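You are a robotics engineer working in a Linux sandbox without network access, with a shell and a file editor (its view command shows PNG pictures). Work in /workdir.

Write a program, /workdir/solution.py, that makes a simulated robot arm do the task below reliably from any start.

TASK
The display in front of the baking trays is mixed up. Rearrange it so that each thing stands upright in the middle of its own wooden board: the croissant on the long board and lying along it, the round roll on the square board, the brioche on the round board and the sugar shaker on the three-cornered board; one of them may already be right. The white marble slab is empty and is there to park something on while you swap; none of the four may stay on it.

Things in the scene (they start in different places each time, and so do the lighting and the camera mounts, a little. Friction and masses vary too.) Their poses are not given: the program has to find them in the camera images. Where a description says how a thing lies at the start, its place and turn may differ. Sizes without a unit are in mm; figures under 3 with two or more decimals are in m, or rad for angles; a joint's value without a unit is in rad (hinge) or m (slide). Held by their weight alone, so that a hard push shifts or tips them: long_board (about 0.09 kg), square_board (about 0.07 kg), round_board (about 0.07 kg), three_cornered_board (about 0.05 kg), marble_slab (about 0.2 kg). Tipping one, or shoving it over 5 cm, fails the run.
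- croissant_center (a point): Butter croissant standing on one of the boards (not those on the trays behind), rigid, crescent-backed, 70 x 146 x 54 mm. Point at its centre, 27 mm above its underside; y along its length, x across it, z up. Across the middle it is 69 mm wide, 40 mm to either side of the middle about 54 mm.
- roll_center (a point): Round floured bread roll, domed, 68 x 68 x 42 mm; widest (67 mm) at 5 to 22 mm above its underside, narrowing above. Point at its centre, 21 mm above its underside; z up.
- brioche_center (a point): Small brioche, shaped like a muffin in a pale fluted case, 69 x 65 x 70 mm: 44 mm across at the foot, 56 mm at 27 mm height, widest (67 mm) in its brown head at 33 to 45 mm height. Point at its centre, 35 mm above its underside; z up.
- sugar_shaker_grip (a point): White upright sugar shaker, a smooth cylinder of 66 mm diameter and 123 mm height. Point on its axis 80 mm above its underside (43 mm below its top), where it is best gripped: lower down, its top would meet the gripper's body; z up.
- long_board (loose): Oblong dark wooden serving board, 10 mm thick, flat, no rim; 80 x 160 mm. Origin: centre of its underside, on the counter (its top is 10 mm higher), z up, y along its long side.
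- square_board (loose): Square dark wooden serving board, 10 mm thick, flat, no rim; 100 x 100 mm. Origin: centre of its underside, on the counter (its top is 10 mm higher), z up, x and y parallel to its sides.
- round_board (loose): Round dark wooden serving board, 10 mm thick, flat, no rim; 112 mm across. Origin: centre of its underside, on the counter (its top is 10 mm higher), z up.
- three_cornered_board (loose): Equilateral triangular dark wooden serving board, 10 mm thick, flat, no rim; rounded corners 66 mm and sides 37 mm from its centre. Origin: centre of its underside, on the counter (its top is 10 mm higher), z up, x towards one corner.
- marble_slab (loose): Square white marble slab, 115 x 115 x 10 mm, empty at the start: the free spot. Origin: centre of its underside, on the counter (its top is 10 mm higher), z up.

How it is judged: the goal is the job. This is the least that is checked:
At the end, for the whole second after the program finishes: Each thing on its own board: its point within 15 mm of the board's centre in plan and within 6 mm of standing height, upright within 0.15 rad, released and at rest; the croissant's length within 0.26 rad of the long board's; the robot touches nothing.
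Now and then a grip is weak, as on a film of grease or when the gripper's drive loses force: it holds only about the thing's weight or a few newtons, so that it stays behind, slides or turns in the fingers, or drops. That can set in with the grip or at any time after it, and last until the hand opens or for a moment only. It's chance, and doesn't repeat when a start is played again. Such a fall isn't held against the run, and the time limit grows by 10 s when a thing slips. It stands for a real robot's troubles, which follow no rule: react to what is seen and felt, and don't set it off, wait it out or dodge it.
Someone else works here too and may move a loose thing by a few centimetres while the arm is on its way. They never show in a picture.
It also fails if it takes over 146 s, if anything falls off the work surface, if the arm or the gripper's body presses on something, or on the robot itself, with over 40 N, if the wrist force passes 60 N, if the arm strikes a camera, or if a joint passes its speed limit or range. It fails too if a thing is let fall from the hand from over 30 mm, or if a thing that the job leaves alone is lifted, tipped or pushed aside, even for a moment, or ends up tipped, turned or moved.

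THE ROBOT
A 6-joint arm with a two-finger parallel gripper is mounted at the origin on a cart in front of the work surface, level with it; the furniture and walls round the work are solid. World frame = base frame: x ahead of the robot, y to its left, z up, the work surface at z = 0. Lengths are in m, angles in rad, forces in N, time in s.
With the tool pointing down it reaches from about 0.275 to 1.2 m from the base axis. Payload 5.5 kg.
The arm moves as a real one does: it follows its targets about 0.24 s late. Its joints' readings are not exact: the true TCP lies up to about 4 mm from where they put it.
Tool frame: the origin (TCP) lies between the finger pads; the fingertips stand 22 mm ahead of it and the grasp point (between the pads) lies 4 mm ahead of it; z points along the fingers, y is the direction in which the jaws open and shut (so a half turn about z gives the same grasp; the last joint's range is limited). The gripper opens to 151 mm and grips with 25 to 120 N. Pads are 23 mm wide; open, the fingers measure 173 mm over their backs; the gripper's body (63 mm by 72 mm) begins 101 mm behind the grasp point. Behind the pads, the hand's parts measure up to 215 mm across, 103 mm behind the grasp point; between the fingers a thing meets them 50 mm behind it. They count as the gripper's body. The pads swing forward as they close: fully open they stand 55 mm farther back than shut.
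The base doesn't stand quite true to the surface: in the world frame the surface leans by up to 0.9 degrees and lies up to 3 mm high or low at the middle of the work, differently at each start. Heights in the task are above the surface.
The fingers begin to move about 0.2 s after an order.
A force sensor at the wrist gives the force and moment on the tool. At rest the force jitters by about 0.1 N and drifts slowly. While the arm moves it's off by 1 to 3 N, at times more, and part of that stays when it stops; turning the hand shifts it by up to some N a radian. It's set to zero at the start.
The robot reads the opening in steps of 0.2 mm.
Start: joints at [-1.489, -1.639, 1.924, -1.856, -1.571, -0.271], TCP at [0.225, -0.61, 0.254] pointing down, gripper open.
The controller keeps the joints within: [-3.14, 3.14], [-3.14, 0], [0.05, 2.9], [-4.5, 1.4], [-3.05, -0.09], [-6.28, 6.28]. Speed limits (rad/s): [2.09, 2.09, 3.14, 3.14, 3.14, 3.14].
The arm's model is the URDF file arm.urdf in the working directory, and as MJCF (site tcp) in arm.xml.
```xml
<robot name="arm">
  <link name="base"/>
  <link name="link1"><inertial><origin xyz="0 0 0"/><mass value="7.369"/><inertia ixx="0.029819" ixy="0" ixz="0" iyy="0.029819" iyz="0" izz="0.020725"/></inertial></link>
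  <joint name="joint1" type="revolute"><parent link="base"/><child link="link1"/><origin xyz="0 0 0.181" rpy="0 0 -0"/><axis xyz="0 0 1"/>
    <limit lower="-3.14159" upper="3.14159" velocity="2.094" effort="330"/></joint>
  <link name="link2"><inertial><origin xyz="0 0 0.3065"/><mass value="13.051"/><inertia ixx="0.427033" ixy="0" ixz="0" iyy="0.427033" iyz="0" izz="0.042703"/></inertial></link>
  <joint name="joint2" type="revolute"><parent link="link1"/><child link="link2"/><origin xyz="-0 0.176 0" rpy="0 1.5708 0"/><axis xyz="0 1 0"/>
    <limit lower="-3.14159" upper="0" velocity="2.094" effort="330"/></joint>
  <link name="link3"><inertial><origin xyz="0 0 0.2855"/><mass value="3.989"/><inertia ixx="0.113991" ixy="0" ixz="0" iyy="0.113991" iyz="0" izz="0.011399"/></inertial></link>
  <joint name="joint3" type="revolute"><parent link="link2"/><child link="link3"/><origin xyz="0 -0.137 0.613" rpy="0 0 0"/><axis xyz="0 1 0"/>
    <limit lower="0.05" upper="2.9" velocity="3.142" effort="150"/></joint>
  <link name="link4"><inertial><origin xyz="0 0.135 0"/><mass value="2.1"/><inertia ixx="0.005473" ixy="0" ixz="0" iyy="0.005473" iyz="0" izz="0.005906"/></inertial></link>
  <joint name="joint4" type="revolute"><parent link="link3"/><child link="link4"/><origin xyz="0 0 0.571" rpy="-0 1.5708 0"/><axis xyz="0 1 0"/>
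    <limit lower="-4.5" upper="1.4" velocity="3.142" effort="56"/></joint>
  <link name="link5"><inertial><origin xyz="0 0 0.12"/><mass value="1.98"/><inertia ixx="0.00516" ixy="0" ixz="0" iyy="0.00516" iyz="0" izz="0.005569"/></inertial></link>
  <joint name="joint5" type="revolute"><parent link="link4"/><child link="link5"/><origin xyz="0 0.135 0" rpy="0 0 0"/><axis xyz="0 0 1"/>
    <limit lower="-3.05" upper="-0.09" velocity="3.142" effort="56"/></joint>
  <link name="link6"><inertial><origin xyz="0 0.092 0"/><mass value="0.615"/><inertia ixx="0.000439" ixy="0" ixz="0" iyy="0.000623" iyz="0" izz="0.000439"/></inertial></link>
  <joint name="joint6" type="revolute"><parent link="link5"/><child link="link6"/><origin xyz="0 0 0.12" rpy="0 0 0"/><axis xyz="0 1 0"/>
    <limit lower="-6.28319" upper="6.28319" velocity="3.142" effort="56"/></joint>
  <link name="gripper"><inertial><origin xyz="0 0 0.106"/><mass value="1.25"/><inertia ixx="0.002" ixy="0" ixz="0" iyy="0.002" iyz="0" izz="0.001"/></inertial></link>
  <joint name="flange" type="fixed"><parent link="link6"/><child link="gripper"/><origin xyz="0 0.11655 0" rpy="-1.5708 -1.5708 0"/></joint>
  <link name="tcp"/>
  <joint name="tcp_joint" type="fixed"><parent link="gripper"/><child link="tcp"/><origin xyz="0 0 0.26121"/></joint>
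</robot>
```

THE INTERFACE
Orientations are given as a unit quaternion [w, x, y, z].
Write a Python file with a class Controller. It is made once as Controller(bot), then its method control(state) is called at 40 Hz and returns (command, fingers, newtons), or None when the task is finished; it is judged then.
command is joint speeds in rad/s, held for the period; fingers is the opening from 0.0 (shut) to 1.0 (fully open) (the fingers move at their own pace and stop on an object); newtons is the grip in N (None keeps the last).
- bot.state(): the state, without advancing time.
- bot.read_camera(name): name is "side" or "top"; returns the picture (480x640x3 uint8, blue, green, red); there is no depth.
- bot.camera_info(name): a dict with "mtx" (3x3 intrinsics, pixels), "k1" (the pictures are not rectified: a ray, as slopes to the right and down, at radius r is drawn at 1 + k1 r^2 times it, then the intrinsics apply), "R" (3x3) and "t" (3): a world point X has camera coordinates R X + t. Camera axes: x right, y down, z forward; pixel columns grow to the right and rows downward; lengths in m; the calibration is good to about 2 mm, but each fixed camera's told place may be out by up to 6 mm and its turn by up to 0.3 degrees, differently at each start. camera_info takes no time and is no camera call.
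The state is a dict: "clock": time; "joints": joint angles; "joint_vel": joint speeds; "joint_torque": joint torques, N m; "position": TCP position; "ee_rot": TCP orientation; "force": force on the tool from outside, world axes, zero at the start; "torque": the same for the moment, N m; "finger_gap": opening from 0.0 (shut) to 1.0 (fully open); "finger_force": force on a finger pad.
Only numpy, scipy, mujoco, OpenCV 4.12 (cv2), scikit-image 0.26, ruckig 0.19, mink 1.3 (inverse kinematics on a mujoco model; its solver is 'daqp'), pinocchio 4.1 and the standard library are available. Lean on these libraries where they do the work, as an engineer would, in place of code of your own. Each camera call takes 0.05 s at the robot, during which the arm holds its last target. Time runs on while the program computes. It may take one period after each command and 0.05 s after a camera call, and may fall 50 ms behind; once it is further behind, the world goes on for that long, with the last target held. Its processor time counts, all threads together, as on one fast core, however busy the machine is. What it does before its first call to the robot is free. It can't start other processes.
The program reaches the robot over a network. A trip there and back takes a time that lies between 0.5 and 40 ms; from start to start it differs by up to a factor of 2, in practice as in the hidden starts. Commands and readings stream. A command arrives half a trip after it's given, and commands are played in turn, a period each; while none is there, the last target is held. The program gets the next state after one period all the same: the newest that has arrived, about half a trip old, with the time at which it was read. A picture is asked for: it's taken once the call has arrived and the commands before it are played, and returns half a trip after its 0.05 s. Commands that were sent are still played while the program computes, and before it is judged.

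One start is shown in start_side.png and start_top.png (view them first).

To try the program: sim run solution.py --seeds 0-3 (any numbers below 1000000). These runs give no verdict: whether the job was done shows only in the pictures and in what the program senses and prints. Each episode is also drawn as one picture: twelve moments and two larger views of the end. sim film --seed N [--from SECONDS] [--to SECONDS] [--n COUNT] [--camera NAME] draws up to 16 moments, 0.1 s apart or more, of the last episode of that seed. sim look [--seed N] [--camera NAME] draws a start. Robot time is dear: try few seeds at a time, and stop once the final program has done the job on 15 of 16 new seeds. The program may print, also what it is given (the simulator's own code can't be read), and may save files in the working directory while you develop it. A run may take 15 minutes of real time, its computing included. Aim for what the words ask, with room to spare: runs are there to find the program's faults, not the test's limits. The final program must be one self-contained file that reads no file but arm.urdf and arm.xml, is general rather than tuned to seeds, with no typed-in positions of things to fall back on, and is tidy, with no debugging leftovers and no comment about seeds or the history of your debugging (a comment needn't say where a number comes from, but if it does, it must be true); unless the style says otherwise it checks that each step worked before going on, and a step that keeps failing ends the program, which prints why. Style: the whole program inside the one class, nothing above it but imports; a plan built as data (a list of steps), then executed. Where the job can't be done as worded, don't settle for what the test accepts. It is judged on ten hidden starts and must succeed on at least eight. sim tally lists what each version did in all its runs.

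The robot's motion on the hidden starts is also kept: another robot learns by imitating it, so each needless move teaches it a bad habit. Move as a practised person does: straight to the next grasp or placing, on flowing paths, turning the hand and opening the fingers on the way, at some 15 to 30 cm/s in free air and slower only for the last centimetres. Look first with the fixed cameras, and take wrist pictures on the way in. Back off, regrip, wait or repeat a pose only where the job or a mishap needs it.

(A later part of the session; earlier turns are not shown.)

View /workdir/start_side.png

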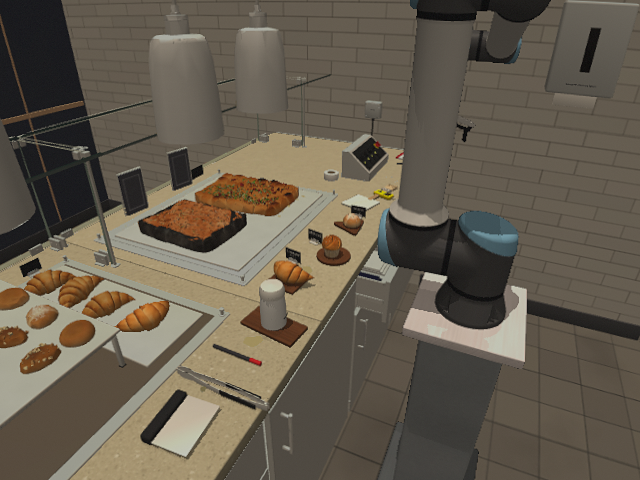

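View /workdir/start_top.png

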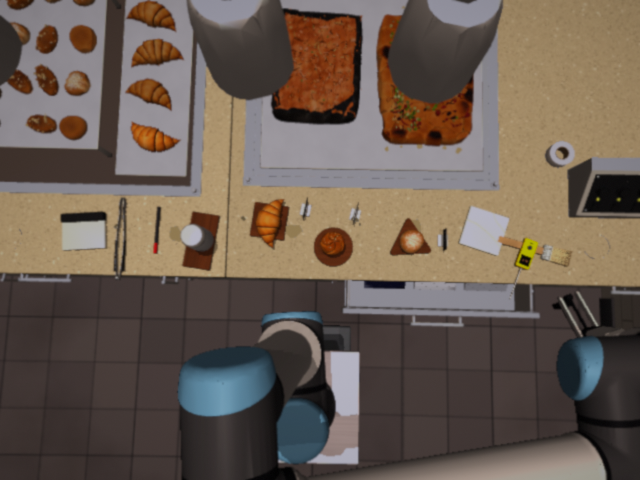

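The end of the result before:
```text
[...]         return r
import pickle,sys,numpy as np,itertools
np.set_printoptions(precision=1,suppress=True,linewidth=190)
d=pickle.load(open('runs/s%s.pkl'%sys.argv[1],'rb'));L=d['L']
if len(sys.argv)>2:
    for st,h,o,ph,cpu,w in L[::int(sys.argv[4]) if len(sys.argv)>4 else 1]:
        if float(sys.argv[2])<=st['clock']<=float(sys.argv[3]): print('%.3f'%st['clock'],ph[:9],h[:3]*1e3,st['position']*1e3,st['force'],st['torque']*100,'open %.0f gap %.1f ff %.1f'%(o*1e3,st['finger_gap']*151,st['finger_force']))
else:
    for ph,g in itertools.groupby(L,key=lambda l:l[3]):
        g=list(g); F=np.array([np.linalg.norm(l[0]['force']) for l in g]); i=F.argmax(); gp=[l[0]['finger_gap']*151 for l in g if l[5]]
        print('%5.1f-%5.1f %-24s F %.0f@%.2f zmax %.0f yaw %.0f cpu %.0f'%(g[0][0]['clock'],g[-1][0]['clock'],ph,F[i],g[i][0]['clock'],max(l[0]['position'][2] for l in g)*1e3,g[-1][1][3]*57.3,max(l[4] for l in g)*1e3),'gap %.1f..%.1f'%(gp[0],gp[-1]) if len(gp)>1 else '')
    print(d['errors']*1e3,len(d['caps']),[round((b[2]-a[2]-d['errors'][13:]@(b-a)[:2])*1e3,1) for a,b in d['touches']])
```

```bash
cd /workdir && for a in "26.0 27.5" "27.8 28.9" "29.5 30.4"; do set -- $a; sim film --seed 1014 --from $1 --to $2 --n 4 --camera side; done; python3 -c "
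import cv2,glob
for f in sorted(glob.glob('pics/part_*_1014.png')): print(f,cv2.imread(f).shape)"; sim tally solution.py | tail -30
```

```text
picture: /workdir/pics/part_3_1014.png
picture: /workdir/pics/part_4_1014.png
picture: /workdir/pics/part_5_1014.png
pics/part_2_1014.png (900, 1200, 3)
pics/part_3_1014.png (900, 1200, 3)
pics/part_4_1014.png (900, 1200, 3)
pics/part_5_1014.png (900, 1200, 3)
version 1, cap.py: 2 runs, on seeds 0-1; peak wrist force 0 N, highest fall 0 mm, largest shift of a thing to be left alone 0 mm
version 2, cap.py: 64 runs, on seeds 0-63; peak wrist force 0 N, highest fall 0 mm, largest shift of a thing to be left alone 0 mm
version 3, exp1.py: 1 runs, on seeds 2; peak wrist force 27 N, highest fall 0 mm, largest shift of a thing to be left alone 4 mm
version 4, dev.py: 3 runs, on seeds 0-2; peak wrist force 55 N, highest fall 1 mm, largest shift of a thing to be left alone 0 mm
version 5, dev.py: 4 runs, on seeds 3-6; peak wrist force 24 N, highest fall 0 mm, largest shift of a thing to be left alone 0 mm
version 6, dev.py: 8 runs, on seeds 7-14; peak wrist force 29 N, highest fall 0 mm, largest shift of a thing to be left alone 0 mm
version 7, devi.py: 8 runs, on seeds 100-107; peak wrist force 37 N, highest fall 96 mm, largest shift of a thing to be left alone 80 mm
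version 8, devi.py: 8 runs, on seeds 100-107; peak wrist force 46 N, highest fall 121 mm, largest shift of a thing to be left alone 124 mm
version 9, devi.py: 6 runs, on seeds 108-113; peak wrist force 63 N, highest fall 806 mm, largest shift of a thing to be left alone 71 mm
version 10, dev.py: 6 runs, on seeds 200-205; peak wrist force 27 N, highest fall 1 mm, largest shift of a thing to be left alone 0 mm
version 11, solution.py as it stands: 16 runs, on seeds 1000-1015; peak wrist force 62 N, highest fall 0 mm, largest shift of a thing to be left alone 0 mm
```

```bash
cd /workdir && python3 -c "
import cv2,numpy as np
rows=[]
for k in (3,4,5):
    im=cv2.imread(f'pics/part_{k}_1014.png'); r=[]
    for y in (0,450):
        for x in (0,600):
            c=cv2.resize(im[y+130:y+280,x+255:x+375],None,fx=4,fy=4,interpolation=cv2.INTER_CUBIC); c[:22,:110]=im[y:y+22,x:x+110]; r.append(c)
    rows.append(np.hstack(r))
cv2.imwrite('pics/z.png',np.vstack(rows))"
```

View /workdir/pics/z.png

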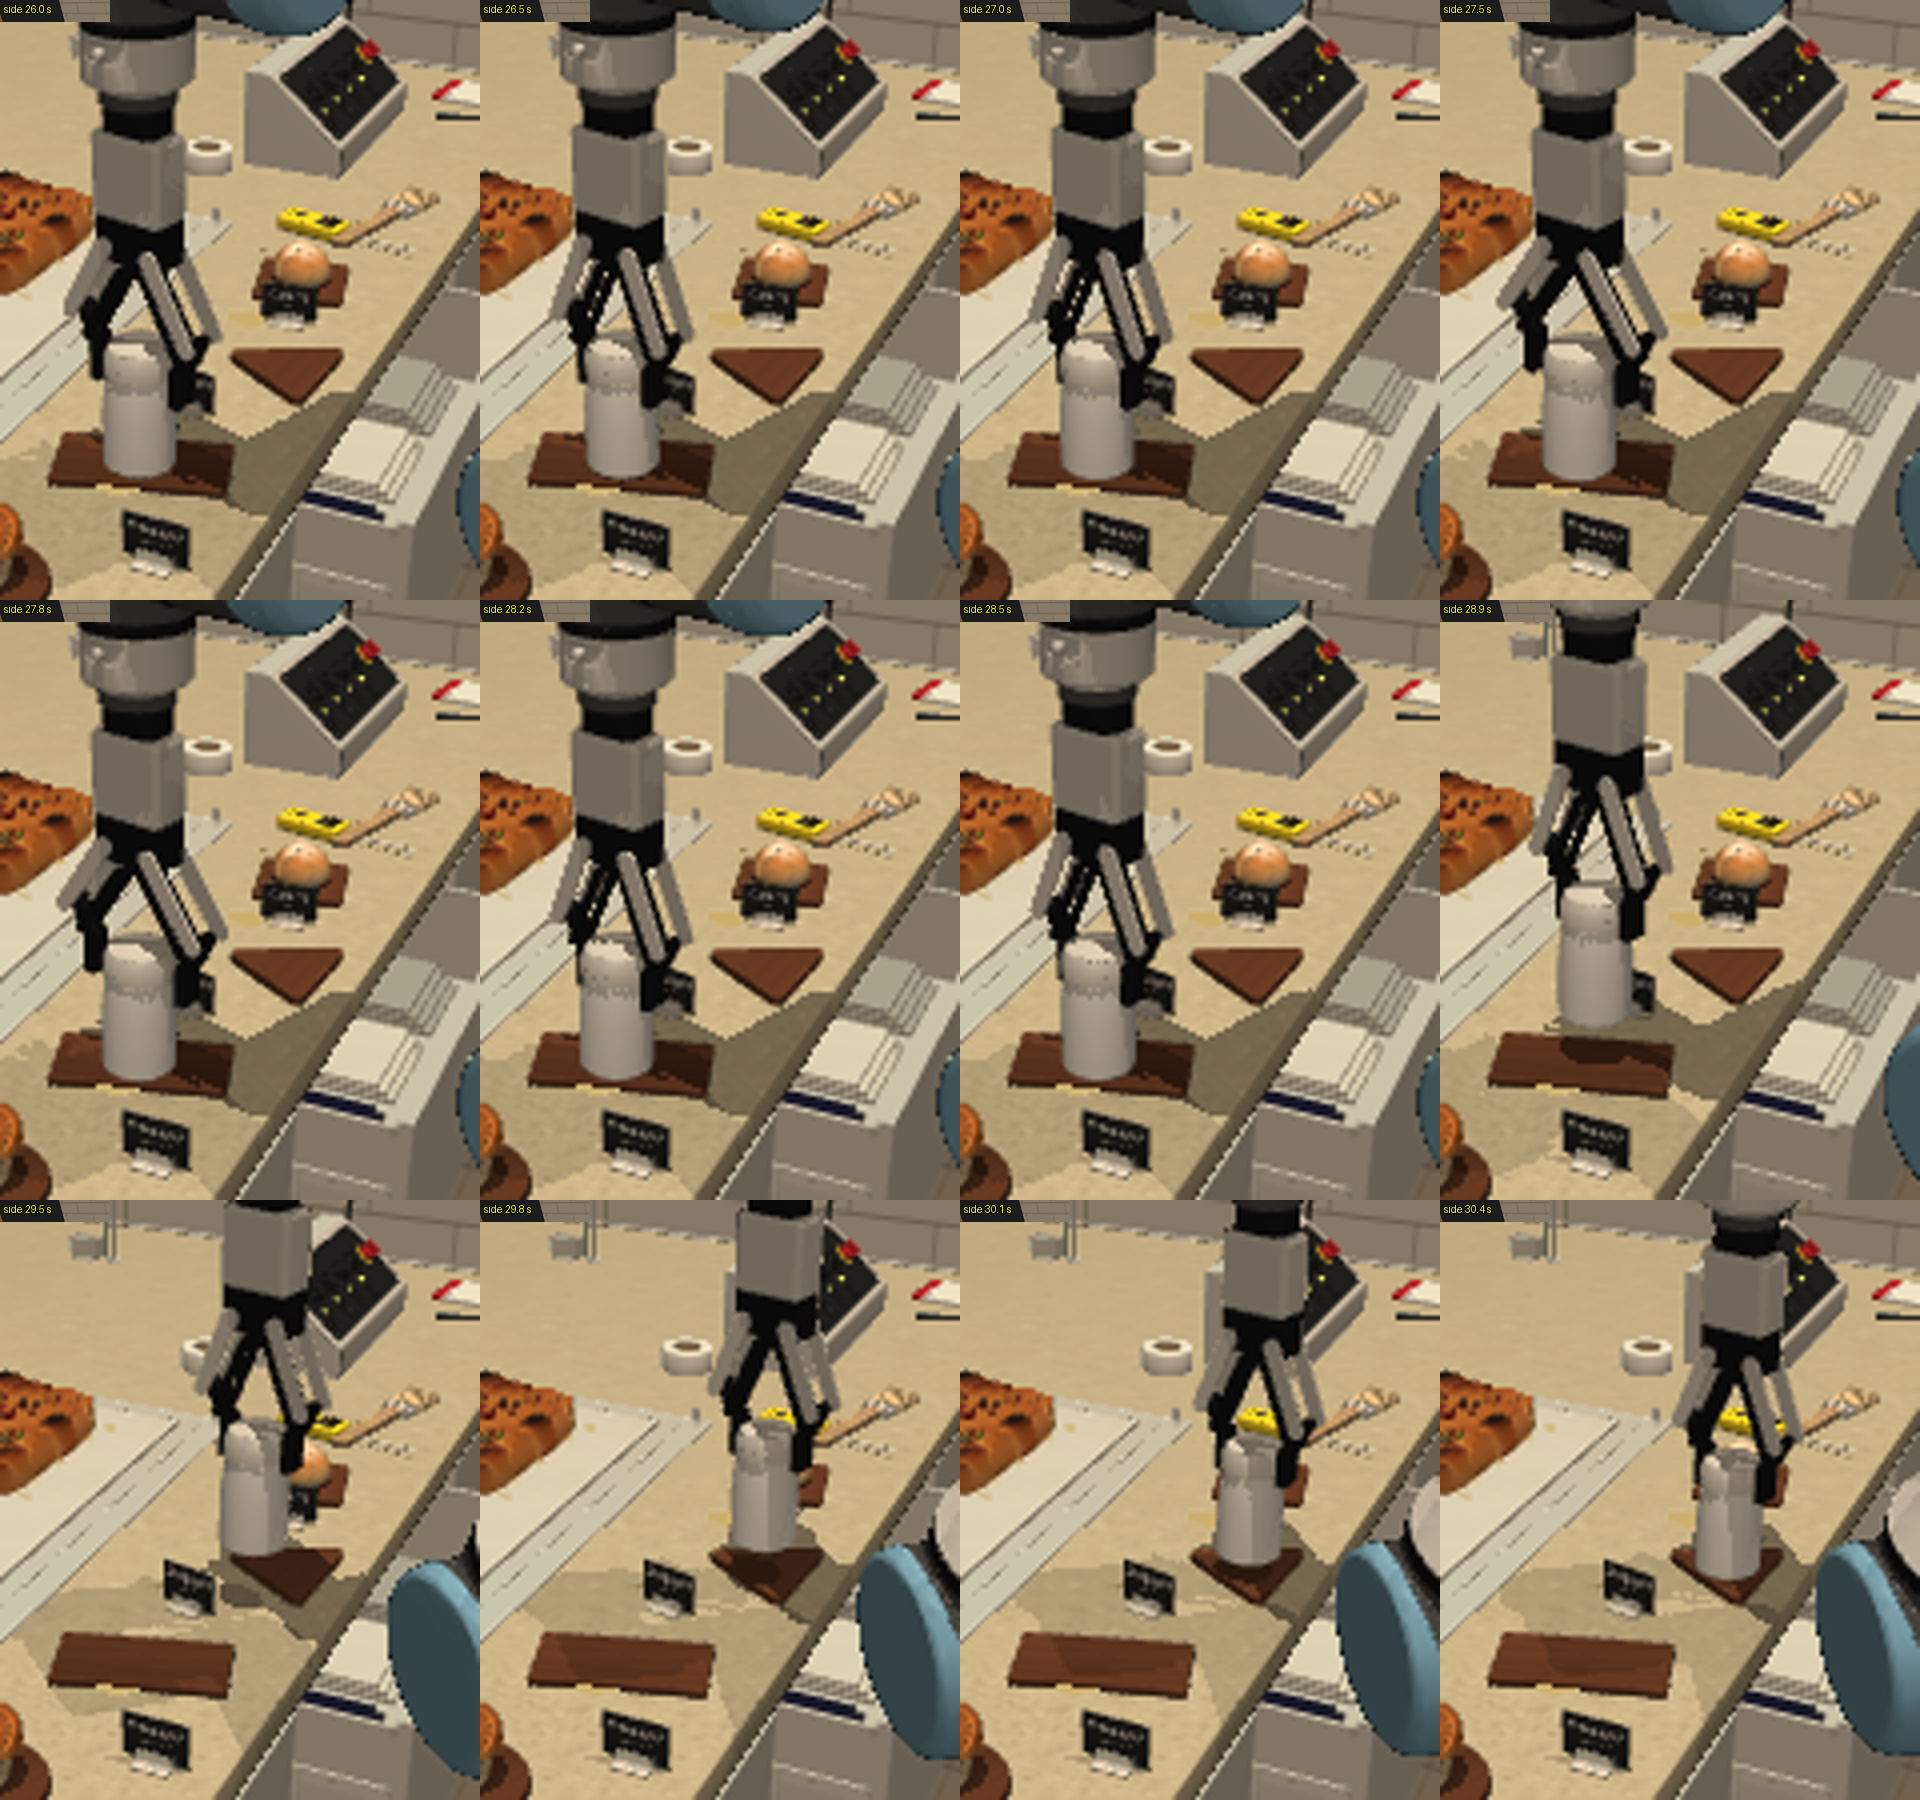

